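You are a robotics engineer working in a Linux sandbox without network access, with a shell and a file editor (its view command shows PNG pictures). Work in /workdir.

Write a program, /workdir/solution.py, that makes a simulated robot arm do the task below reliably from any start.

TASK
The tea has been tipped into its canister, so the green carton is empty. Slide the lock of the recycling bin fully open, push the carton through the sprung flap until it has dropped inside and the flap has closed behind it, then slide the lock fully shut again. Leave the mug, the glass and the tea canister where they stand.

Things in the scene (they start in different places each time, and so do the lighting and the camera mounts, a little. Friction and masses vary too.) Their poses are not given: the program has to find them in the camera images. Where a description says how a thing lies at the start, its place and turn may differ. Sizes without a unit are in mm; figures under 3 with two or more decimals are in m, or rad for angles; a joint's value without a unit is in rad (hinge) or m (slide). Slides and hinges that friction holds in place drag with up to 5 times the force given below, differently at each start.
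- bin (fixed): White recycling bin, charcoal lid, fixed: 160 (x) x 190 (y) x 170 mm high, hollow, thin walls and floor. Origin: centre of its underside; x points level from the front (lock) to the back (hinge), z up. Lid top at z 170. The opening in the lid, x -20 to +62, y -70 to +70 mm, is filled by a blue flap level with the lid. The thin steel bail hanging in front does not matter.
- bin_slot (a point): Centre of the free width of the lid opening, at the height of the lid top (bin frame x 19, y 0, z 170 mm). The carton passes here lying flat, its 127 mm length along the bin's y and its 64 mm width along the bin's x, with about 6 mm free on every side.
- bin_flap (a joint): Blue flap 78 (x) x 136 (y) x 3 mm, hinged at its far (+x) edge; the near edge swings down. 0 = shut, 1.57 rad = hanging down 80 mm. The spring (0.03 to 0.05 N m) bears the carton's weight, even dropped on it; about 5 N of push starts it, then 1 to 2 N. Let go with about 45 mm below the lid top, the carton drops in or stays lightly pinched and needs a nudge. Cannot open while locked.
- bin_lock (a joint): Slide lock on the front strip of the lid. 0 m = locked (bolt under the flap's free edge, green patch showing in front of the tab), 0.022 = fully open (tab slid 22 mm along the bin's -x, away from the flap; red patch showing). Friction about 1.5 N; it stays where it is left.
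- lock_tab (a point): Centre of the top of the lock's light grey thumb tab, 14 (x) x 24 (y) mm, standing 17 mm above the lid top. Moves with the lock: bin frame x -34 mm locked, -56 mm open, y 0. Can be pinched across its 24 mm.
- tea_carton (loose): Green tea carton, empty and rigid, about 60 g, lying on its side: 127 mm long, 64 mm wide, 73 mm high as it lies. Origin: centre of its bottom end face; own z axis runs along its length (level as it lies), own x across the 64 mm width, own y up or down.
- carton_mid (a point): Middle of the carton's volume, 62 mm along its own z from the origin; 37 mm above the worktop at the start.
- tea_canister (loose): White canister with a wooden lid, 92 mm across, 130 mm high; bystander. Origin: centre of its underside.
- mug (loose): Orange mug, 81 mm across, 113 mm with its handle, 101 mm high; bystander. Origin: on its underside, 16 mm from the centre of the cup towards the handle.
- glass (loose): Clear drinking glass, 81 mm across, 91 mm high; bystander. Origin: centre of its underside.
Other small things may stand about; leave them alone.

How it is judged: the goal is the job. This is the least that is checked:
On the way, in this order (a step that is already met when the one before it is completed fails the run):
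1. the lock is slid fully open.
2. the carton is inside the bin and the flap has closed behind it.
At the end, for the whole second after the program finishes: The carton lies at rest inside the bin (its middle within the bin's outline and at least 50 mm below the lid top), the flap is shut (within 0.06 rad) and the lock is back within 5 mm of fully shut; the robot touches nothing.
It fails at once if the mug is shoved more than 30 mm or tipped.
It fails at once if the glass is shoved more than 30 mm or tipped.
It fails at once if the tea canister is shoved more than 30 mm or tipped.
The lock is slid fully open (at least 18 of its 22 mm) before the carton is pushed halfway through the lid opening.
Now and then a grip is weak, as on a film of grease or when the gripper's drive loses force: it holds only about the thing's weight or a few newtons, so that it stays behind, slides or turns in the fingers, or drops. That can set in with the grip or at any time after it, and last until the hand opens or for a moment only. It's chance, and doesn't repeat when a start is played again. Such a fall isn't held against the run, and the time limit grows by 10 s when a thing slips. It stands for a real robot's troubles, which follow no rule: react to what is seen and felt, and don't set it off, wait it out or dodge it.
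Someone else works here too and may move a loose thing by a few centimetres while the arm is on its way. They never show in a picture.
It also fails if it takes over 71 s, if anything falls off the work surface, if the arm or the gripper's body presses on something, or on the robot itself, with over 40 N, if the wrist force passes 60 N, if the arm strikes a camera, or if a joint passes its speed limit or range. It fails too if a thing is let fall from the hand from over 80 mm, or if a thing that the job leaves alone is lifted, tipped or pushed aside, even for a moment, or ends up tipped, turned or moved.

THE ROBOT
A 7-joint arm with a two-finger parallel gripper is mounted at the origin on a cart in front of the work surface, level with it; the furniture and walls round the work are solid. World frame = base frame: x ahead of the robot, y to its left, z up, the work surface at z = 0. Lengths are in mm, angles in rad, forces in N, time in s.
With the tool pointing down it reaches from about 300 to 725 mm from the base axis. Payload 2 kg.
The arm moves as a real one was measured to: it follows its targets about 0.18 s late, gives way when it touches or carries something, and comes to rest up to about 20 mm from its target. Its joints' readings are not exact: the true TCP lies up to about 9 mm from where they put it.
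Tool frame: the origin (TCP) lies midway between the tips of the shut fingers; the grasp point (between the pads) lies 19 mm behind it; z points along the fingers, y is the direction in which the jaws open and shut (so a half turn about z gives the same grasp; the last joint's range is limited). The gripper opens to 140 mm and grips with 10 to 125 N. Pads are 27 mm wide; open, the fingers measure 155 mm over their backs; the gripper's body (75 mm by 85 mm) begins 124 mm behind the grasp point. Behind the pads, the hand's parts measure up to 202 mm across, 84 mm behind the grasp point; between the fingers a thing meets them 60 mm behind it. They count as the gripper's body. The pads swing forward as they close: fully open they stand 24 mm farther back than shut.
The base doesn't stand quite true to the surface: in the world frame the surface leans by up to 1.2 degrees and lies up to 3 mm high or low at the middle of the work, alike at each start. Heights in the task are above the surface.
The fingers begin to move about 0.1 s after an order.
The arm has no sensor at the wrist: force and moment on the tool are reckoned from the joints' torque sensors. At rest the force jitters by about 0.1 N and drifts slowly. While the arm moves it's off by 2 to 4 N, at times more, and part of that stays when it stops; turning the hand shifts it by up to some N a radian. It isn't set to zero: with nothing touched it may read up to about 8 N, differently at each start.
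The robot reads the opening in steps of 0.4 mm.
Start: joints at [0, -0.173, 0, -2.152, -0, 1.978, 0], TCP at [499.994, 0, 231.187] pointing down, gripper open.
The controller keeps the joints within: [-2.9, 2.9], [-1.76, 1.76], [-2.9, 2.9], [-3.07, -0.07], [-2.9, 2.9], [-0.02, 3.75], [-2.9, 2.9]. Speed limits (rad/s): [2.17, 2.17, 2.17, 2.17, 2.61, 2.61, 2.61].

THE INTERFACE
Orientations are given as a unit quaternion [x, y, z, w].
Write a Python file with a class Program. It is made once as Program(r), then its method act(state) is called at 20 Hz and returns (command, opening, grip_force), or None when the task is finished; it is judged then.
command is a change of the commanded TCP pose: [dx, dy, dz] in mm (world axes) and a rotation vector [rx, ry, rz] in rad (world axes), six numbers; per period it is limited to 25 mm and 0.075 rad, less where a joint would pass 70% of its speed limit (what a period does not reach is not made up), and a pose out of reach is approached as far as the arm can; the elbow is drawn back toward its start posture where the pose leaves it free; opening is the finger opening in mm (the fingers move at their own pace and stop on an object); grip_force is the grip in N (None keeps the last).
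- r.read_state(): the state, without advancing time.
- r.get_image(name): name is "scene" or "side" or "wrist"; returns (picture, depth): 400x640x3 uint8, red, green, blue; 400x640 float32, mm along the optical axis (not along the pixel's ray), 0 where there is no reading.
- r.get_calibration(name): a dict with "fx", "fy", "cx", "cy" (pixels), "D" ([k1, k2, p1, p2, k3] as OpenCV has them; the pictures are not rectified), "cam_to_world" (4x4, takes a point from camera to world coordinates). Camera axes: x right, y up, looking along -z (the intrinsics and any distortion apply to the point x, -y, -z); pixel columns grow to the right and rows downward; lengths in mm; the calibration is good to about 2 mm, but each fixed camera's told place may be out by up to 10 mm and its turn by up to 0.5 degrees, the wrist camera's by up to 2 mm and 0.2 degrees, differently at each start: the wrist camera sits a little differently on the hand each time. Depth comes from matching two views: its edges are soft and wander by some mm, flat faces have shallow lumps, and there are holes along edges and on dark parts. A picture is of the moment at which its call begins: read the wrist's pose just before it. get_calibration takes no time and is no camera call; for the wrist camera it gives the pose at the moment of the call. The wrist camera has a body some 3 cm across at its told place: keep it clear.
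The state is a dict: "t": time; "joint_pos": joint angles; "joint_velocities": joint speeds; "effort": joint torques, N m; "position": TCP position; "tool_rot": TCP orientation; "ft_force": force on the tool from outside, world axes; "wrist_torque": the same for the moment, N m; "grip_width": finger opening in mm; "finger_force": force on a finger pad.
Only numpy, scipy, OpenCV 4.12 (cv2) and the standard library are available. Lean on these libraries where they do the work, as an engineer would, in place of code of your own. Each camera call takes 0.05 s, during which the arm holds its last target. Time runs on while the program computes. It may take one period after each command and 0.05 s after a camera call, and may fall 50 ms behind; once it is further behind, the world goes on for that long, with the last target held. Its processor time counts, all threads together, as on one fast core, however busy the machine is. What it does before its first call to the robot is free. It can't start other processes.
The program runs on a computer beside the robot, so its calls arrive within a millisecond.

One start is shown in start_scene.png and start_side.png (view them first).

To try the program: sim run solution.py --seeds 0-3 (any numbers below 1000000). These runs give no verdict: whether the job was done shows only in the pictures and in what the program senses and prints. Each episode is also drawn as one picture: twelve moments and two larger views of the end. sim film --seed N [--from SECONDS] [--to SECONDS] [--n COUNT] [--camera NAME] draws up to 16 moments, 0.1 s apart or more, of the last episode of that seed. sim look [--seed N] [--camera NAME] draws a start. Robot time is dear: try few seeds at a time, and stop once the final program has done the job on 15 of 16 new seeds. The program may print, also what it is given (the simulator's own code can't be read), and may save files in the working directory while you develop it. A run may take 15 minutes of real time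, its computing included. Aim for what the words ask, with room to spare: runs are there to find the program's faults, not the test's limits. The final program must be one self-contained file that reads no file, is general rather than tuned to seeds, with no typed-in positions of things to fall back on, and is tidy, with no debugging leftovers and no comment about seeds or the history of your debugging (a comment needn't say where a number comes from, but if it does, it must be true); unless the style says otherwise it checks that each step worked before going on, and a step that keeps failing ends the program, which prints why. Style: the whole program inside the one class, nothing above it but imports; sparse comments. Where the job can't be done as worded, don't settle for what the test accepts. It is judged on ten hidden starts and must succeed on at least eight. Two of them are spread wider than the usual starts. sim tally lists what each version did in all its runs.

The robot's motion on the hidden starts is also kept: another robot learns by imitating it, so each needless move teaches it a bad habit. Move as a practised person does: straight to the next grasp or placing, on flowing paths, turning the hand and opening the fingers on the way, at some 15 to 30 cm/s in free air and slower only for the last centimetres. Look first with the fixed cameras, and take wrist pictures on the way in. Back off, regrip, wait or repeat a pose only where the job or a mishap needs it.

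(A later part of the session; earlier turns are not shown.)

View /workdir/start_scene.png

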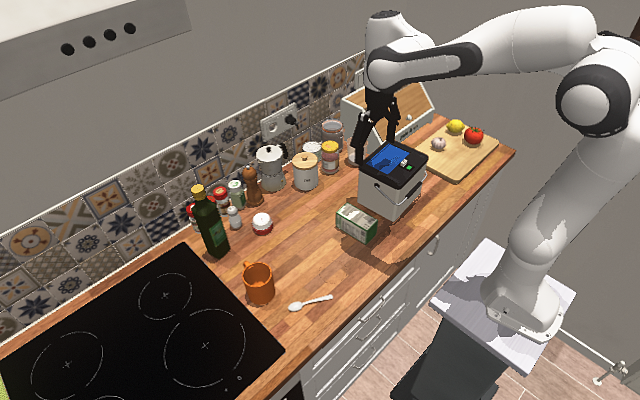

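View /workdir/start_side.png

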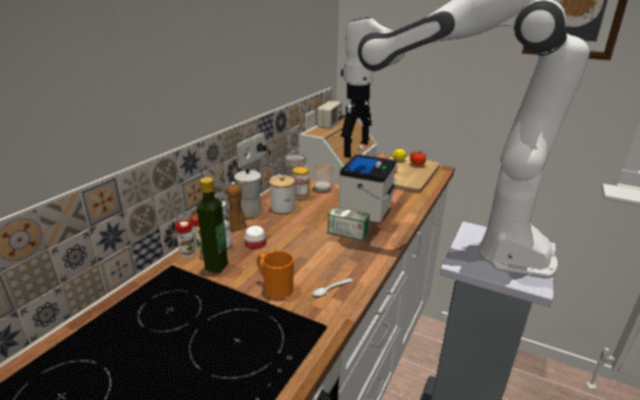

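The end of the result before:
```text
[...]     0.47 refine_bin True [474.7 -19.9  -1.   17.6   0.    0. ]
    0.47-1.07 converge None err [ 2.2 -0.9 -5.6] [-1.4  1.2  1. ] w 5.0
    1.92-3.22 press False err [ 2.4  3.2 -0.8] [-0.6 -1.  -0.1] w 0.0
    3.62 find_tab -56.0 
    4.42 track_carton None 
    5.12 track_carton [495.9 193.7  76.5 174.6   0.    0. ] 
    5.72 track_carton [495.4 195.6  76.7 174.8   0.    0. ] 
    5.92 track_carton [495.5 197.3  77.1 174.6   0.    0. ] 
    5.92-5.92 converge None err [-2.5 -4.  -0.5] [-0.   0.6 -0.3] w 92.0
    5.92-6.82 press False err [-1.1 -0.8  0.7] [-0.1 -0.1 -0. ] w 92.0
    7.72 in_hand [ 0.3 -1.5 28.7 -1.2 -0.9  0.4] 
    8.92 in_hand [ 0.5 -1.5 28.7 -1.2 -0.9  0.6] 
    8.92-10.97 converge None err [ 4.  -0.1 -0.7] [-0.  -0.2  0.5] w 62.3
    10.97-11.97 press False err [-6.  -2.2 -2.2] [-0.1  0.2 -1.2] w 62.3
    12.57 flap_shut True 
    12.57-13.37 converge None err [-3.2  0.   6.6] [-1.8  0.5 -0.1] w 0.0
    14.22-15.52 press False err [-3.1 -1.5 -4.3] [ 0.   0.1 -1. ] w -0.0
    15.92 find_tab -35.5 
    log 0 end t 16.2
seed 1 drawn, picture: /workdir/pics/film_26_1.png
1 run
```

View /workdir/pics/film_26_1.png

```bash
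cd /workdir; cat > w.py <<'E'
import pickle,sys,cv2,numpy as np
np.set_printoptions(precision=1,suppress=True,linewidth=200)
d=pickle.load(open('d/r%s.pkl'%sys.argv[1],'rb'))
t=[]
for v in d['views']:
    im=v['rgb'][...,::-1].copy(); cv2.putText(im,'%.2f'%v['t'],(5,25),0,.9,(0,255,255),2); t.append(cv2.resize(im,(480,300)))
t+=[t[0]*0]*(-len(t)%4); cv2.imwrite('d/a.png',np.vstack([np.hstack(t[i:i+4]) for i in range(0,len(t),4)]))
if len(sys.argv)>2:
  B=np.linalg.inv(d['bin'])
  for l in d['log'][::int(sys.argv[4]) if len(sys.argv)>4 else 2]:
    st=l['st']
    if float(sys.argv[2])<=st['t']<=float(sys.argv[3]):
      b=lambda p:(B@np.r_[p[:3],1])[:3]-[0,0,170]
      print('%.2f'%st['t'],b(l['pose']),'ref',b(l['ref']),'err',B[:3,:3]@(l['pose']-l['exp'])[:3],np.degrees(l['pose']-l['exp'])[3:],'trim',B[:3,:3]@(l['sent']-l['ref'])[:3],'F',B[:3,:3]@st['ft_force'],'w %.1f %.0f'%(st['grip_width'],st['finger_force']))
E
python3 w.py 0 0 17
```

View /workdir/d/a.png

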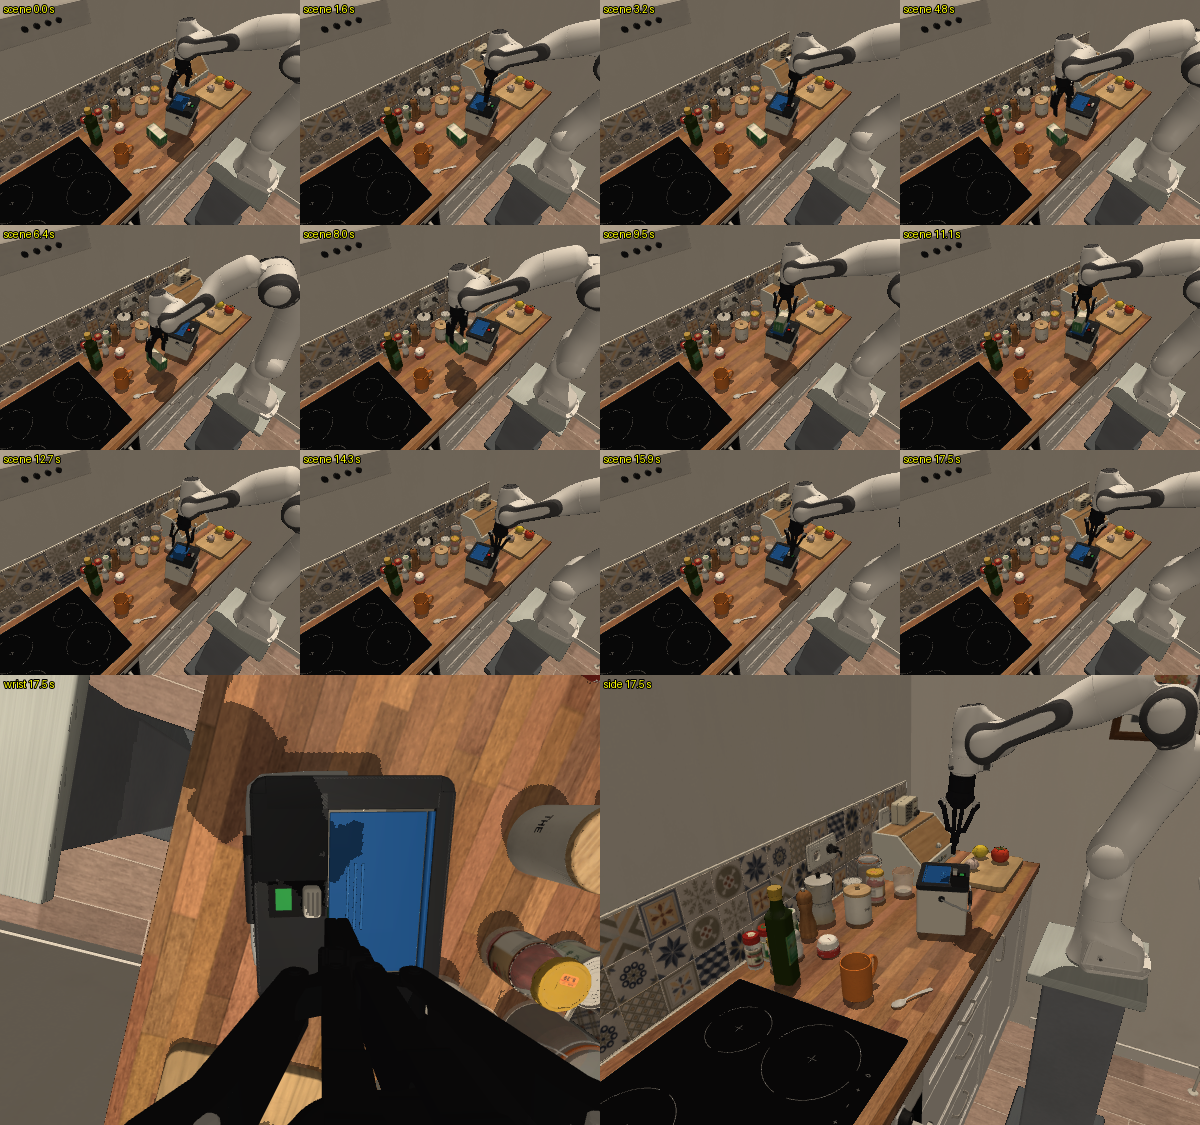

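```text
0.23 [34.2  9.1 59.1] ref [32.7  9.  58.1] err [0. 0. 0.] [0. 0. 0.] trim [0. 0. 0.] F [-1.3 -4.2 -1.6] w 140.0 0
0.57 [34.1  9.1 59.1] ref [22.1  7.  50.9] err [-0.  0. -0.] [-0.  0.  0.] trim [0. 0. 0.] F [-0.9 -4.2 -1.7] w 130.0 0
0.67 [33.2  9.4 58. ] ref [ 6.8  3.3 40.4] err [1.9 0.6 0.9] [-0.8  0.2  0. ] trim [-0.3 -0.1 -0.1] F [ 0.2 -3.9 -0.5] w 105.3 0
0.77 [28.3  9.3 52.4] ref [-4.   0.4 33. ] err [6.8 2.6 2. ] [-1.8  0.9  0.2] trim [-1.8 -0.7 -0.7] F [ 0.9 -2.5 -0.7] w 80.2 0
0.87 [19.2  6.  42.2] ref [-5.5  0.  32. ] err [10.9  2.4  0.7] [-2.2  1.3  0.6] trim [-4.7 -1.4 -1. ] F [ 1.2 -2.1 -0.8] w 55.1 0
0.97 [ 6.8  1.1 31.8] ref [-5.5  0.  32. ] err [ 7.7 -0.1 -3.3] [-1.7  1.4  0.9] trim [-7.2 -1.6 -0.4] F [ 0.5 -1.8 -1.7] w 30.1 0
1.07 [-3.7 -1.5 26.4] ref [-5.5  0.  31.3] err [ 0.4 -1.9 -6.5] [-0.7  1.2  1. ] trim [-7.8 -1.2  1.3] F [ 0.5 -3.8 -1.6] w 5.0 0
1.17 [-9.4 -1.2 26.3] ref [-5.5  0.  26. ] err [-4.4 -1.3 -6. ] [0.1 0.7 0.9] trim [-6.9 -0.7  3.1] F [ 1.6 -3.2 -1.5] w 0.0 0
1.27 [-11.9  -0.5  28.3] ref [-5.5  0.  17.9] err [-6.6 -0.5 -2.3] [0.5 0.2 0.6] trim [-5.2 -0.6  4. ] F [ 1.3 -2.9 -0.6] w 0.0 0
1.37 [-12.3  -0.2  28.7] ref [-5.5  0.  10.8] err [-6.8 -0.3  3.1] [ 0.7 -0.4  0.3] trim [-3.3 -0.5  3.5] F [ 1.  -3.   0.5] w 0.0 0
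1.47 [-11.6   0.3  24.9] ref [-6.2  0.   8. ] err [-6.1  0.3  6.5] [ 0.8 -0.8  0.1] trim [-1.5 -0.5  1.9] F [ 0.7 -3.1  0.7] w 0.0 0
1.57 [-11.7   1.5  18.9] ref [-8.2  0.   8. ] err [-6.1  1.5  6.7] [ 1.  -1.  -0.1] trim [ 0.2 -0.8 -0. ] F [ 1.  -3.   0.6] w 0.0 0
1.67 [-12.4   2.7  13.4] ref [-11.4   0.    8. ] err [-6.   2.7  4.2] [ 1.2 -0.9 -0.1] trim [ 1.9 -1.5 -1.4] F [ 1.1 -2.9 -0.1] w 0.0 0
1.77 [-13.    3.3   9.9] ref [-15.4   0.    8. ] err [-4.7  3.3  1.5] [ 1.2 -0.6 -0.1] trim [ 3.3 -2.4 -2. ] F [ 1. -3.  0.] w 0.0 0
1.87 [-13.7   3.4   7.8] ref [-20.1   0.    8. ] err [-2.3  3.4 -0.3] [ 1.2 -0.4  0. ] trim [ 4.2 -3.3 -2. ] F [ 0.4 -2.7 -0. ] w 0.0 0
1.97 [-13.9   3.3   7.1] ref [-24.9   0.    8. ] err [ 1.3  3.3 -0.9] [ 1.2 -0.3  0. ] trim [ 4.1 -4.2 -1.8] F [ 1.4 -2.2  0.9] w 0.0 0
2.07 [-14.    3.2   7.1] ref [-29.6   0.    8. ] err [ 5.6  3.2 -1. ] [ 1.2 -0.3  0. ] trim [ 2.8 -5.1 -1.5] F [ 2.1 -1.   1.4] w 0.0 1
2.17 [-14.2   3.    7. ] ref [-33.6   0.    8. ] err [10.2  3.  -1. ] [ 1.  -0.3  0. ] trim [ 0.3 -6.  -1.2] F [ 3.9 -0.   1. ] w 0.0 2
2.27 [-14.4   2.9   7.1] ref [-36.8   0.    8. ] err [14.6  2.9 -0.9] [ 0.7 -0.4 -0. ] trim [-3.5 -6.8 -1. ] F [ 6.3  0.7 -0. ] w 0.0 3
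2.37 [-14.9   2.9   7.1] ref [-38.8   0.    8. ] err [18.1  2.9 -0.9] [ 0.5 -0.7 -0.1] trim [-8.4 -7.6 -0.7] F [ 7.8  0.9 -0.9] w 0.0 3
2.47 [-18.4   2.7   7.1] ref [-39.5   0.    8. ] err [17.8  2.7 -0.9] [ 0.3 -0.7 -0.1] trim [-13.4  -8.4  -0.5] F [ 7.8  2.1 -1.5] w 0.0 3
2.57 [-23.4   2.6   7.1] ref [-39.5   0.    8. ] err [14.8  2.6 -0.9] [ 0.1 -0.8 -0.1] trim [-17.8  -9.1  -0.2] F [ 7.9  2.5 -2.3] w 0.0 3
2.67 [-28.6   2.5   7.1] ref [-39.5   0.    8. ] err [10.5  2.5 -0.9] [-0.2 -0.8 -0.1] trim [-21.1  -9.8   0. ] F [ 7.7  2.6 -2.7] w 0.0 3
2.77 [-33.1   2.3   7.1] ref [-39.5   0.    8. ] err [ 6.3  2.3 -0.9] [-0.4 -0.8 -0. ] trim [-23.1 -10.5   0.3] F [ 7.6  3.2 -3. ] w 0.0 3
2.87 [-36.3   2.2   7.1] ref [-39.5   0.    8. ] err [ 3.2  2.2 -0.9] [-0.6 -0.9 -0. ] trim [-24.2 -11.1   0.5] F [12.7  3.6 -7. ] w 0.0 7
2.97 [-36.2   2.3   7.2] ref [-39.5   0.    8. ] err [ 3.3  2.3 -0.8] [-0.6 -1.  -0.1] trim [-25.1 -11.8   0.7] F [12.2  3.2 -6.1] w 0.0 6
3.07 [-36.2   2.3   7.2] ref [-39.5   0.    8. ] err [ 3.3  2.3 -0.8] [-0.6 -1.  -0.1] trim [-26.  -12.4   1. ] F [11.9  3.1 -6.6] w 0.0 6
3.17 [-36.2   2.3   7.2] ref [-39.5   0.    8. ] err [ 3.3  2.3 -0.8] [-0.6 -1.  -0.1] trim [-27.  -13.1   1.2] F [11.9  3.2 -6.6] w 0.0 6
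3.27 [-36.2   2.3   7.2] ref [-38.3   0.   13.4] err [ 3.3  2.3 -0.8] [-0.6 -1.  -0.1] trim [-27.9 -13.7   1.4] F [12.2  3.5 -6.5] w 0.0 6
3.37 [-36.2   2.2   7.2] ref [-35.5   0.   26.5] err [ 3.1  2.2 -1.5] [-0.6 -1.  -0.1] trim [-28.8 -14.3   1.8] F [12.2  3.7 -6.4] w 0.0 6
3.47 [-36.1   2.2   7.4] ref [-32.7   0.   39.6] err [ 1.9  2.2 -7.3] [-0.6 -1.  -0.1] trim [-29.4 -14.9   3.3] F [ 12.9   2.9 -12.9] w 0.0 6
3.57 [-36.1   2.    9.2] ref [-31.5   0.   45. ] err [ -0.5   2.  -16.9] [-0.5 -0.9 -0.1] trim [-29.5 -15.5   7.4] F [ 12.8   1.1 -16.2] w -0.0 6
3.72 [-39.4  -1.6  22.9] ref [-29.5   3.3  45. ] err [ -6.3  -1.6 -14.4] [-0.4  0.3  0. ] trim [-28.3 -15.5  12.1] F [ 1.6 -0.9 -4.4] w 0.0 0
3.82 [-49.4  -7.8  36.2] ref [-23.6  12.8  45. ] err [-17.7  -8.1  -6.5] [-0.5  1.9 -0.1] trim [-24.  -13.7  14.6] F [ 1.1 -1.1 -3.9] w 10.0 0
3.92 [-51.4 -10.2  47.1] ref [-14.3  28.   45. ] err [-22.4 -14.4   2.8] [-0.3  2.  -0.2] trim [-18.  -10.1  14.4] F [-0.3 -2.9 -1.9] w 34.7 0
4.02 [-46.9  -7.   53.3] ref [-2.1 47.8 45. ] err [-23.5 -20.3   8.5] [ 0.9  1.6 -0.7] trim [-11.5  -4.8  12.4] F [-1.1 -4.1 -1.3] w 59.8 0
4.12 [-38.6   6.   55.8] ref [12.1 70.8 45. ] err [-24.2 -21.7  10.9] [ 1.4  1.4 -1. ] trim [-4.7  1.3  9.5] F [-0.3 -5.  -1.9] w 84.8 0
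4.22 [-26.6  29.2  56.6] ref [27.3 95.6 45. ] err [-23.9 -17.6  11.6] [ 1.6  1.2 -1.1] trim [2.  6.6 6.2] F [-1.5 -5.3 -2.4] w 92.0 0
4.32 [-11.   58.5  56. ] ref [ 42.6 120.3  45. ] err [-22.  -10.6  11. ] [ 1.6  1.1 -1.1] trim [ 8.4 10.1  3.1] F [-1.  -3.8 -1.3] w 92.0 0
4.42 [ 8.6 89.1 54.1] ref [ 56.8 143.4  45. ] err [-17.3  -4.    9.1] [ 1.5  0.7 -1.2] trim [13.6 11.6  0.4] F [-1.7 -4.2 -2.1] w 92.0 0
4.57 [ 37.6 130.3  49.1] ref [ 68.9 163.2  45. ] err [-3.2 12.8  4.1] [ 0.1  0.2 -1. ] trim [14.6  8.  -1. ] F [ 0.4 -2.3 -2.1] w 92.0 0
4.67 [ 52.1 148.9  45.3] ref [ 78.3 178.3  45. ] err [-2.7  8.7  0.3] [ 0.5  0.2 -0.7] trim [15.4  5.2 -1.3] F [-1.3 -3.1 -1.5] w 92.0 0
4.77 [ 65.2 163.5  42.7] ref [ 84.2 187.9  45. ] err [-1.7  3.6 -2.3] [ 0.5  0.3 -0.3] trim [16.   3.9 -0.9] F [-1.1 -3.  -0.9] w 92.0 0
4.87 [ 76.5 175.8  41.4] ref [ 86.2 191.1  45. ] err [ 0.2  0.5 -3.6] [0.2 0.4 0.1] trim [16.1  3.6  0.1] F [-0.6 -4.6 -0.5] w 92.0 0
4.97 [ 85.6 185.6  40.9] ref [ 86.2 191.1  45. ] err [ 3.1  0.5 -4.1] [-0.1  0.4  0.5] trim [15.4  3.5  1.2] F [-1.3 -5.1 -1.6] w 92.0 0
5.07 [ 91.4 191.9  40.9] ref [ 86.2 191.1  45. ] err [ 6.3  2.6 -4.1] [-0.4  0.4  0.8] trim [13.9  3.   2.3] F [-1.3 -4.5 -1.3] w 92.0 0
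5.22 [ 94.3 195.1  41.8] ref [ 86.  192.   38.3] err [ 8.5  4.5 -3.2] [-0.6  0.3  0.9] trim [11.7  1.8  3.3] F [-1.6 -4.  -0.4] w 92.0 0
5.32 [ 94.7 195.4  42.2] ref [ 85.5 194.1  19.6] err [ 8.6  4.3 -2. ] [-0.6  0.3  1. ] trim [9.2 0.6 4. ] F [-1.4 -3.9 -0.5] w 92.0 0
5.42 [ 94.2 195.2  41.4] ref [ 85.  196.3  -6.7] err [8.3 3.  4.9] [-0.6  0.3  0.9] trim [ 6.9 -0.3  3.2] F [-0.8 -4.1  1.1] w 92.0 0
5.52 [ 93.5 195.3  33.3] ref [ 84.8 197.1 -34.6] err [ 8.   1.2 14.3] [-0.5  0.2  0.7] trim [ 4.6 -0.8 -0.1] F [-0.5 -3.7  2.9] w 92.0 0
5.62 [ 92.7 196.   13.6] ref [ 84.8 197.1 -57.7] err [ 7.6  0.2 18.8] [-0.5 -0.1  0.5] trim [ 2.5 -0.9 -5.2] F [-2.1 -3.1  1.9] w 92.0 0
5.72 [ 90.4 196.9 -15.9] ref [ 84.8 197.2 -70.8] err [ 5.5  0.2 15.4] [-0.3 -0.3  0.3] trim [ 0.7 -0.9 -9.9] F [-1.6 -3.6  0.2] w 92.0 0
5.87 [ 83.9 197.6 -61.9] ref [ 84.9 197.8 -72.4] err [-0.9  0.6 -8.5] [-0.1  0.3 -0.2] trim [ 0.6 -1.1 -8. ] F [-1.7 -3.8 -2.7] w 92.0 0
6.02 [ 80.  197.8 -85.6] ref [ 85.  198.9 -75.3] err [ -4.9   0.6 -19.3] [ 0.1  1.  -0.4] trim [ 1.7 -1.2 -3.7] F [-2.2 -2.8 -2.6] w 92.0 0
6.12 [ 80.1 197.9 -88. ] ref [ 85.4 200.3 -83.4] err [ -4.8   0.  -17.1] [ 0.   1.1 -0.4] trim [ 3.1 -1.3  1.3] F [-2.  -3.4 -0.3] w 92.0 0
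6.22 [ 81.7 198.5 -87. ] ref [ 85.5 200.7 -94.4] err [ -3.3  -0.4 -11.4] [ 0.1  0.8 -0.3] trim [ 4.1 -1.2  5. ] F [-2.7 -3.2 -0.9] w 92.0 0
6.32 [ 84.1 199.8 -86.3] ref [  85.5  200.7 -105.5] err [-1.2 -0.2 -2.9] [ 0.1  0.4 -0.1] trim [ 4.6 -1.1  6.4] F [-3.3 -2.8 -1.4] w 92.0 0
6.42 [ 86.4 200.6 -87.1] ref [  85.5  200.7 -113.6] err [0.9 0.1 6.6] [ 0.1 -0.1 -0. ] trim [ 4.5 -1.1  5.2] F [-3.3 -2.8 -0.4] w 92.0 0
6.52 [ 87.1 200.8 -92. ] ref [  85.5  200.7 -116.6] err [ 1.6  0.1 12. ] [ 0.  -0.5  0. ] trim [ 4.1 -1.2  2.1] F [-1.9 -3.3  0.3] w 92.0 0
6.62 [  86.4  200.7 -100.4] ref [  85.5  200.7 -116.6] err [ 0.9 -0.1 11.3] [ 0.  -0.6  0. ] trim [ 3.7 -1.2 -1.2] F [-0.7 -3.  -0.3] w 92.0 0
6.72 [  85.   200.4 -109.3] ref [  85.5  200.7 -116.6] err [-0.5 -0.3  5.8] [-0.  -0.4  0. ] trim [ 3.8 -1.1 -3.2] F [-1.  -3.  -0.5] w 92.0 0
6.82 [  84.2  200.3 -115.9] ref [  85.5  200.7 -116.6] err [-1.3 -0.5  0.2] [-0.1 -0.1 -0. ] trim [ 4.1 -1.  -3.7] F [-0.2 -2.8 -0.6] w 92.0 0
6.92 [  83.7  200.1 -119.8] ref [  85.5  200.7 -116.6] err [-1.8 -0.7 -3.4] [-0.1  0.1 -0.1] trim [ 4.6 -0.8 -2.9] F [-0.2 -2.8 -0.9] w 92.0 0
7.02 [  83.6  200.  -121.2] ref [  85.5  200.7 -116.6] err [-2.  -0.8 -4.6] [-0.1  0.1 -0.1] trim [ 5.1 -0.6 -1.7] F [ 1.5 -2.3 -0.1] w 69.8 0
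7.12 [  85.5  200.1 -119.1] ref [  85.5  200.7 -115.5] err [-0.  -0.6 -2.5] [-0.  -0.2 -0. ] trim [ 5.3 -0.4 -0.8] F [-0.9 -3.8 -0.7] w 62.3 51
7.22 [  85.4  200.3 -119.2] ref [  85.5  200.7 -107. ] err [-0.1 -0.4 -2.7] [-0.  -0.2 -0.1] trim [ 5.3 -0.3 -0.1] F [-0.6 -3.5 -1.8] w 62.3 51
7.32 [  85.4  200.3 -119.2] ref [ 85.5 200.7 -90.6] err [-0.1 -0.4 -4.9] [ 0.  -0.2 -0.1] trim [ 5.3 -0.2  1. ] F [-1.2 -3.8 -1.7] w 62.3 51
7.42 [  87.3  200.4 -117.5] ref [ 85.5 200.7 -68. ] err [  1.8  -0.4 -11.5] [ 0.  -0.4 -0. ] trim [ 5.  -0.1  3.7] F [-2.3 -3.7 -3.5] w 62.3 51
7.52 [  91.1  200.  -109.4] ref [ 85.5 200.7 -41. ] err [  5.6  -0.7 -18.9] [ 0.  -0.8  0. ] trim [3.7 0.1 8.5] F [-2.2 -2.9 -4.1] w 62.3 51
7.62 [ 92.9 198.6 -91.3] ref [ 85.5 200.7 -12.1] err [  7.4  -2.2 -22.5] [-0.1 -0.8 -0.3] trim [ 1.7  0.6 14.7] F [-1.2 -2.8 -5.7] w 62.3 51
7.72 [ 93.8 197.5 -62.7] ref [ 85.3 200.1  16.1] err [  8.3  -3.3 -19.7] [-0.3 -0.6 -0.6] trim [-0.5  1.4 20.5] F [-0.2 -3.6 -3.7] w 62.3 51
7.87 [ 93.8 197.4  -8.5] ref [ 83.7 195.1  41.2] err [ 8.2 -3.4  6.4] [-0.9 -0.8 -0.6] trim [-2.8  2.4 19.2] F [ 0.  -3.9 -2. ] w 62.3 51
7.97 [ 91.2 197.6  22.1] ref [ 80.5 185.4  60.8] err [ 6.1 -1.9  9.5] [-0.8 -1.1 -0.5] trim [-4.8  3.1 16.7] F [ 0.2 -4.9 -1.7] w 62.3 51
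8.07 [ 86.5 195.4  47.2] ref [ 76.  171.4  73.3] err [3.  0.9 9.8] [ 0.2 -1.  -0.3] trim [-5.8  3.  14. ] F [-1.1 -2.  -1.2] w 62.3 51
8.17 [ 81.4 188.6  66.4] ref [ 70.2 153.9  77.5] err [1.  3.4 9.5] [ 1.4 -0.8 -0. ] trim [-6.2  2.2 11.3] F [ 0.  -2.1 -1.2] w 62.3 51
8.27 [ 76.6 176.7  78.9] ref [ 63.7 133.8  77.3] err [0.5 4.8 9.1] [ 2.2 -0.7  0.2] trim [-6.3  1.   8.7] F [-2.3 -1.2 -1.4] w 62.3 51
8.37 [ 72.2 159.5  84.6] ref [ 56.5 111.9  77.2] err [1.6 4.5 9.5] [ 2.4 -0.5  0.3] trim [-6.7 -0.4  6.1] F [-3.1 -2.4 -0.3] w 62.3 51
8.47 [ 68.6 137.9  85.1] ref [49.2 89.5 77. ] err [4.4 2.6 8.5] [ 2.3 -0.3  0.3] trim [-7.7 -1.2  3.6] F [-2.8 -1.5 -0.7] w 62.3 51
8.57 [ 62.6 113.7  81.5] ref [42.1 67.7 76.8] err [ 5.4 -0.3  4.6] [1.9 0.  0.1] trim [-9.2 -1.4  2. ] F [-2.6 -2.6 -1.5] w 62.3 51
8.67 [53.9 88.8 76.9] ref [35.5 47.5 76.6] err [ 3.8 -3.2  0. ] [ 1.3  0.4 -0.2] trim [-10.4  -0.7   1.7] F [-3.3 -2.8 -1.9] w 62.3 51
8.77 [43.9 65.2 73.6] ref [29.8 30.  76.5] err [ 1.  -5.2 -3.2] [ 0.7  0.6 -0.5] trim [-10.9   0.7   2.4] F [-2.4 -1.8 -2.6] w 62.3 51
8.87 [34.3 44.4 72.3] ref [25.3 16.1 76.4] err [-2.2 -6.  -4.3] [ 0.1  0.7 -0.7] trim [-10.5   2.3   3.6] F [-4.9 -2.2 -1.3] w 62.3 51
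9.02 [22.4 20.6 73.8] ref [22.1  6.4 74.1] err [ -8.3 -12.2  -2.8] [-3.1  0.6 -0.6] trim [-8.9  4.8  4.6] F [-5.1 -3.5 -3.2] w 62.3 51
9.12 [17.4 11.7 75.5] ref [20.4  1.5 68.3] err [-8.7 -7.  -0.7] [-2.1  0.5 -0.4] trim [-6.4  7.2  4.9] F [-5.4 -3.4 -2.1] w 62.3 51
9.22 [14.1  7.5 75.9] ref [20.2  0.9 61.2] err [-8.7 -1.3  2.3] [-1.4  0.4 -0.4] trim [-4.   8.   4.5] F [-4.9 -2.5 -0.8] w 62.3 51
9.32 [12.3  6.1 73.5] ref [20.2  1.  55.5] err [-8.7  2.7  5.2] [-1.   0.4 -0.4] trim [-1.5  7.4  3.2] F [-4.9 -1.4 -0.7] w 62.3 51
9.42 [12.3  6.1 68.4] ref [20.1  1.  53.3] err [-8.1  4.4  6.5] [-0.8  0.3 -0.2] trim [0.8 6.3 1.5] F [-5.6 -1.8 -0.9] w 62.3 51
9.52 [12.7  6.1 62.2] ref [20.1  1.  53.3] err [-7.6  4.9  5.5] [-0.7  0.2  0. ] trim [ 2.9  4.9 -0.2] F [-5.4 -2.1 -0.6] w 62.3 51
9.62 [13.5  5.9 56.8] ref [20.1  1.  53.3] err [-6.7  4.8  2.5] [-0.6  0.2  0.1] trim [ 4.9  3.6 -1.1] F [-5.4 -1.4 -0.6] w 62.3 51
9.72 [15.   5.4 53.4] ref [20.1  1.  53.3] err [-5.1  4.3 -0.2] [-0.6  0.2  0.1] trim [ 6.4  2.3 -1.2] F [-5.3 -1.5 -0.2] w 62.3 51
9.82 [16.4  4.9 51. ] ref [20.1  1.  53.3] err [-3.7  3.8 -2.4] [-0.6  0.1  0.1] trim [ 7.6  1.2 -0.7] F [-6.3 -1.4 -0.2] w 62.3 51
9.92 [17.2  4.6 49.4] ref [20.1  1.  53.3] err [-2.9  3.6 -3.9] [-0.6  0.1  0.1] trim [8.4 0.2 0.3] F [-6.7 -1.5 -0.6] w 62.3 51
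10.02 [17.6  4.5 48.8] ref [20.1  1.  53.3] err [-2.6  3.4 -4.5] [-0.6  0.1  0.1] trim [ 9.2 -0.8  1.5] F [-6.7 -1.5 -0.9] w 62.3 51
10.12 [17.8  4.3 49. ] ref [20.1  1.  53.3] err [-2.3  3.3 -4.3] [-0.6  0.1  0.1] trim [ 9.9 -1.7  2.8] F [-6.9 -1.5 -1.1] w 62.3 51
10.22 [18.8  3.8 50.1] ref [20.1  1.  53.3] err [-1.3  2.7 -3.2] [-0.6  0.1  0.2] trim [10.3 -2.5  3.8] F [-6.3 -2.  -1.9] w 62.3 51
10.32 [20.2  2.9 51.5] ref [20.1  1.  53.3] err [ 0.   1.9 -1.8] [-0.7 -0.   0.4] trim [10.4 -3.1  4.4] F [-6.5 -1.8 -2.1] w 62.3 51
10.42 [21.6  2.1 52.7] ref [20.1  1.  53.3] err [ 1.5  1.1 -0.6] [-0.7 -0.1  0.5] trim [10.1 -3.5  4.6] F [-6.3 -1.8 -2.2] w 62.3 51
10.52 [22.8  1.4 53.4] ref [20.1  1.  53.3] err [2.6 0.3 0.1] [-0.7 -0.1  0.6] trim [ 9.4 -3.6  4.6] F [-6.  -1.6 -1.6] w 62.3 51
10.62 [23.6  0.8 53.6] ref [20.1  1.  53.3] err [ 3.4 -0.3  0.3] [-0.6 -0.2  0.6] trim [ 8.5 -3.6  4.5] F [-5.8 -1.4 -2.1] w 62.3 51
10.72 [23.9  0.3 53.4] ref [20.1  1.  53.3] err [ 3.8 -0.7  0.1] [-0.4 -0.2  0.6] trim [ 7.5 -3.4  4.5] F [-6.1 -1.6 -2. ] w 62.3 51
10.82 [24.1 -0.  53. ] ref [20.1  1.  53.3] err [ 3.9 -1.1 -0.3] [-0.2 -0.2  0.6] trim [ 6.4 -3.1  4.6] F [-5.6 -1.6 -1.8] w 62.3 51
10.92 [24.  -0.2 52.6] ref [20.1  1.  53.3] err [ 3.8 -1.2 -0.6] [-0.1 -0.2  0.5] trim [ 5.3 -2.8  4.7] F [-5.4 -1.6 -1.9] w 62.3 51
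11.02 [23.9 -0.3 52.5] ref [20.1  1.  51.8] err [ 3.8 -1.3 -0.8] [-0.  -0.2  0.5] trim [ 4.3 -2.4  4.9] F [-5.2 -1.6 -1.7] w 62.3 51
11.12 [23.9 -0.3 52.5] ref [20.1  1.  47.7] err [ 3.7 -1.3 -0.6] [ 0.  -0.2  0.5] trim [ 3.2 -2.   5.1] F [-5.2 -1.6 -1.7] w 62.3 51
11.22 [23.8 -0.3 52.2] ref [20.1  1.  41.3] err [ 3.7 -1.4  0.8] [ 0.1 -0.2  0.5] trim [ 2.2 -1.7  5. ] F [-5.2 -1.8 -1.2] w 62.3 51
11.32 [23.5 -0.3 50.9] ref [20.1  1.  33.3] err [ 3.3 -1.3  3.4] [ 0.1 -0.2  0.3] trim [ 1.2 -1.3  4.3] F [-4.9 -2.2 -0.9] w 62.3 51
11.42 [22.6 -0.1 47.6] ref [20.1  1.  24.6] err [ 2.4 -1.1  6.2] [ 0.1 -0.1 -0.1] trim [ 0.4 -1.   2.7] F [-4.3 -2.6 -0.2] w 62.3 51
11.52 [20.9  0.4 42.4] ref [20.1  1.  16.2] err [ 0.8 -0.6  8.6] [ 0.1  0.1 -0.6] trim [ 0.2 -0.7  0.5] F [-4.2 -2.9  4.6] w 62.3 51
11.62 [21.4  0.4 38.7] ref [20.1  1.   8.9] err [ 1.2 -0.6 13.2] [ 0.1  0.1 -0.6] trim [-0.2 -0.6 -2.8] F [-5.9 -3.   5.5] w 62.3 51
11.72 [18.8  0.2 31. ] ref [20.1  1.   3.5] err [-1.3 -0.8 13.8] [-0.   0.2 -0.8] trim [-0.  -0.4 -6.8] F [-6.4 -3.2  2.3] w 62.3 51
11.82 [15.6  0.1 18.1] ref [20.1  1.   0.7] err [-4.5 -0.9  8. ] [-0.2  0.2 -1.1] trim [ 1.  -0.1 -9.5] F [-7.1 -3.  -0.1] w 62.3 51
11.92 [14.   0.5  4.1] ref [20.1  1.   0.3] err [-6.2 -0.6 -0.6] [-0.2  0.2 -1.2] trim [  2.7   0.1 -10. ] F [-6.3 -3.  -1.4] w 62.3 51
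12.02 [15.6  0.5 -1.3] ref [20.1  1.   0.3] err [-4.5 -0.5 -3. ] [-0.1  0.1 -1. ] trim [ 4.2  0.2 -8.9] F [-6.6 -4.   1.3] w 62.3 51
12.12 [17.5  0.7 -3.1] ref [20.1  1.   0.3] err [-2.6 -0.3 -3.8] [ 0.1 -0.  -0.6] trim [ 5.   0.3 -8. ] F [-6.6 -3.6  3.3] w 72.0 3
12.22 [13.9 -0.3 -3.2] ref [20.   0.9  5.6] err [-6.2 -1.3 -3.7] [ 0.1 -0.  -0.9] trim [ 6.7  0.6 -6.9] F [-6.6 -2.9 -0.3] w 79.8 1
12.32 [16.1 -0.6 -2.9] ref [19.6  0.5 18.2] err [-4.  -1.6 -3.8] [ 0.2 -0.2 -0.5] trim [ 8.   1.1 -5.8] F [-6.4 -2.4  0. ] w 79.8 0
12.42 [19.3 -0.4 -2.1] ref [19.2  0.2 30.8] err [-0.7 -1.3 -8.9] [ 0.6 -0.2 -0.2] trim [ 8.4  1.5 -3.8] F [-6.3 -3.1 -1.5] w 79.8 0
12.52 [21.7 -0.1  1.1] ref [19.  0. 36.] err [  2.1  -0.7 -16.7] [ 1.1 -0.1 -0. ] trim [8.1 1.7 0.4] F [-6.6 -2.2 -1.9] w 79.8 0
12.67 [28.9 -1.8 15.5] ref [11.3  0.  35.7] err [  9.7  -2.  -13.1] [ 1.5 -0.3  1.2] trim [6.1 2.1 4.8] F [-5.7 -0.9 -0.7] w 79.8 0
12.77 [30.  -2.3 25.2] ref [-9.5  0.  34.8] err [11.9 -2.4 -8.5] [ 1.6 -0.4  1.7] trim [2.9 2.7 7.6] F [-6.  -1.2 -1. ] w 70.2 0
12.87 [24.9 -2.1 31.9] ref [-36.7   0.   33.7] err [15.6 -2.2 -3.1] [ 1.3 -0.2  1.6] trim [-1.2  3.4  8.8] F [-3.8 -1.1 -1.6] w 45.1 0
12.97 [11.7 -2.1 35.7] ref [-61.7   0.   32.7] err [21.5 -2.1  1.1] [0.8 0.1 0.9] trim [-6.8  4.   8.8] F [-2.5 -1.8 -1.1] w 20.0 0
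13.07 [-10.9  -1.7  36.8] ref [-76.5   0.   32.1] err [23.7 -1.7  3. ] [-0.1  0.5  0.1] trim [-13.4   4.5   8. ] F [-3.1 -2.  -0.9] w 0.4 0
13.17 [-39.   -1.6  37.2] ref [-78.5   0.   32. ] err [18.6 -1.6  4.3] [-1.1  0.7 -0.5] trim [-19.1   4.9   6.9] F [-5.1 -2.6 -1.3] w 0.0 0
13.27 [-64.7  -1.1  37.9] ref [-78.5   0.   32. ] err [ 6.9 -1.1  5.7] [-1.7  0.7 -0.6] trim [-21.9   5.3   5.4] F [-4.9 -1.9 -1.2] w 0.0 0
13.37 [-81.6   1.   38.6] ref [-78.5   0.   31.3] err [-5.1  1.   6.5] [-1.8  0.5 -0.1] trim [-21.3   5.2   3.6] F [-4.9 -2.7 -0.7] w 0.0 0
13.47 [-91.4   4.4  38.3] ref [-78.5   0.   26. ] err [-13.5   4.4   6.3] [-1.5  0.3  0.2] trim [-18.    4.2   1.8] F [-4.4 -1.4 -0.2] w 0.0 0
13.57 [-96.9   6.8  36.6] ref [-78.5   0.   17.9] err [-18.6   6.8   6. ] [-1.1  0.3  0.2] trim [-13.1   2.4   0.2] F [-4.5 -2.2 -0.1] w 0.0 0
13.67 [-99.    7.7  32.4] ref [-78.5   0.   10.8] err [-20.6   7.7   6.8] [-0.7  0.4  0. ] trim [-7.4  0.3 -1.7] F [-4.5 -1.9  0.3] w 0.0 0
13.77 [-96.8   6.8  25.9] ref [-77.8  -0.    8. ] err [-18.3   6.8   7.4] [-0.4  0.2  0.2] trim [-2.  -1.7 -3.7] F [-5.1 -1.2 -1.1] w 0.0 0
13.87 [-92.7   5.2  17.6] ref [-75.8   0.    8. ] err [-14.3   5.2   5.4] [-0.2  0.1  0.3] trim [ 2.2 -3.3 -5.4] F [-5.5 -0.7 -1.7] w 0.0 0
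13.97 [-88.2   3.7   9.4] ref [-72.6   0.    8. ] err [-10.6   3.7   0.1] [0.  0.1 0.2] trim [ 5.4 -4.4 -5.9] F [-6.  -0.7 -1.7] w 0.0 0
14.07 [-84.3   2.8   2.5] ref [-68.6   0.    8. ] err [-8.6  2.8 -5.9] [0.2 0.  0. ] trim [ 8.  -5.2 -4.6] F [-6.3 -1.2 -1.4] w 0.0 0
14.17 [-78.5   1.3   2.7] ref [-63.9   0.    8. ] err [-5.9  1.3 -5.4] [ 0.4 -0.2  0. ] trim [ 9.9 -5.7 -3. ] F [-6.1 -1.2 -1. ] w -0.0 0
14.27 [-73.3   0.    3.3] ref [-59.1   0.    8. ] err [-4.5  0.  -4.8] [ 0.6 -0.3 -0.1] trim [11.2 -5.8 -1.6] F [-6.1 -1.  -1.7] w -0.0 0
14.37 [-68.9  -0.9   3.3] ref [-54.4   0.    8. ] err [-4.6 -0.9 -4.7] [ 0.7 -0.3 -0.3] trim [12.4 -5.6 -0.3] F [-13.6   2.3   3.6] w -0.0 3
14.47 [-66.2  -0.9   3.4] ref [-50.4   0.    8. ] err [-6.6 -0.9 -4.6] [ 0.9 -0.3 -0.5] trim [14.1 -5.3  1. ] F [-14.    1.6   1.3] w -0.0 3
14.57 [-63.3  -1.    3.4] ref [-47.2   0.    8. ] err [-8.2 -1.  -4.6] [ 1.1 -0.4 -0.7] trim [16.3 -5.1  2.3] F [-14.    2.3   0.7] w -0.0 3
14.67 [-59.8  -1.    3.5] ref [-45.2   0.    8. ] err [-8.7 -1.  -4.5] [ 1.3 -0.4 -0.8] trim [18.8 -4.8  3.5] F [-13.6   2.5   0.2] w -0.0 3
14.77 [-55.7  -0.9   3.5] ref [-44.5   0.    8. ] err [-7.9 -0.9 -4.5] [ 1.3 -0.3 -0.8] trim [21.  -4.5  4.8] F [-13.5   2.1  -0.3] w -0.0 3
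14.87 [-51.8  -0.8   3.6] ref [-44.5   0.    8. ] err [-6.  -0.8 -4.4] [ 1.1 -0.2 -0.8] trim [22.9 -4.3  6. ] F [-13.2   2.4  -1. ] w -0.0 3
14.97 [-48.6  -0.7   3.6] ref [-44.5   0.    8. ] err [-3.7 -0.7 -4.4] [ 0.8 -0.1 -0.8] trim [24.1 -4.1  7.3] F [-13.5   2.2  -0.9] w -0.0 3
15.07 [-48.   -0.7   3.6] ref [-44.5   0.    8. ] err [-3.4 -0.7 -4.4] [ 0.5  0.  -1. ] trim [25.  -3.9  8.5] F [-15.1   1.7  -0.8] w -0.0 4
15.17 [-48.   -0.6   3.6] ref [-44.5   0.    8. ] err [-3.5 -0.6 -4.4] [ 0.3  0.1 -1. ] trim [26.  -3.7  9.7] F [-15.6   1.2  -1.3] w -0.0 4
15.27 [-48.   -0.6   3.6] ref [-44.5   0.    8. ] err [-3.5 -0.6 -4.4] [ 0.2  0.1 -1. ] trim [26.9 -3.5 11. ] F [-15.7   1.   -1.7] w -0.0 4
15.37 [-48.   -0.6   3.7] ref [-44.5   0.    8. ] err [-3.5 -0.6 -4.3] [ 0.1  0.1 -1. ] trim [27.9 -3.4 12.2] F [-15.8   0.5  -2. ] w -0.0 4
15.47 [-47.9  -0.5   3.7] ref [-44.5   0.    8. ] err [-3.4 -0.5 -4.3] [ 0.   0.1 -1. ] trim [28.9 -3.2 13.4] F [-15.9   0.2  -2.5] w -0.0 5
15.57 [-47.9  -0.5   3.7] ref [-45.7   0.   13.4] err [-3.4 -0.5 -4.3] [ 0.   0.1 -1. ] trim [29.8 -3.1 14.6] F [-16.1   0.1  -3.1] w -0.0 5
15.67 [-47.8  -0.5   3.8] ref [-48.5   0.   26.5] err [-3.2 -0.5 -4.9] [ 0.   0.1 -1. ] trim [30.6 -2.9 15.9] F [-16.5  -0.1  -4.5] w -0.0 5
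15.77 [-47.8  -0.5   4. ] ref [-51.3   0.   39.6] err [ -1.9  -0.5 -10.7] [ 0.   0.1 -1. ] trim [30.7 -2.5 18.3] F [-14.9  -0.5 -10.6] w -0.0 4
15.87 [-47.8  -0.8   6.8] ref [-52.5   0.   45. ] err [  0.6  -0.8 -19.3] [-0.   0.1 -1.1] trim [30.6 -2.3 23.2] F [-14.5  -1.2 -11.8] w -0.0 4
16.02 [-44.7  -2.5  23.7] ref [-52.5   0.   45. ] err [  6.2  -2.5 -13.6] [-0.2 -0.  -0.5] trim [29.5 -1.8 28.1] F [-7.2 -1.8 -3.8] w -0.0 0
16.12 [-29.2  -6.8  45.9] ref [-52.5   0.   45. ] err [22.8 -6.8  3.2] [-0.4 -0.7  2.2] trim [24.2 -0.2 28.5] F [-5.2 -2.8 -1.4] w -0.0 0
```

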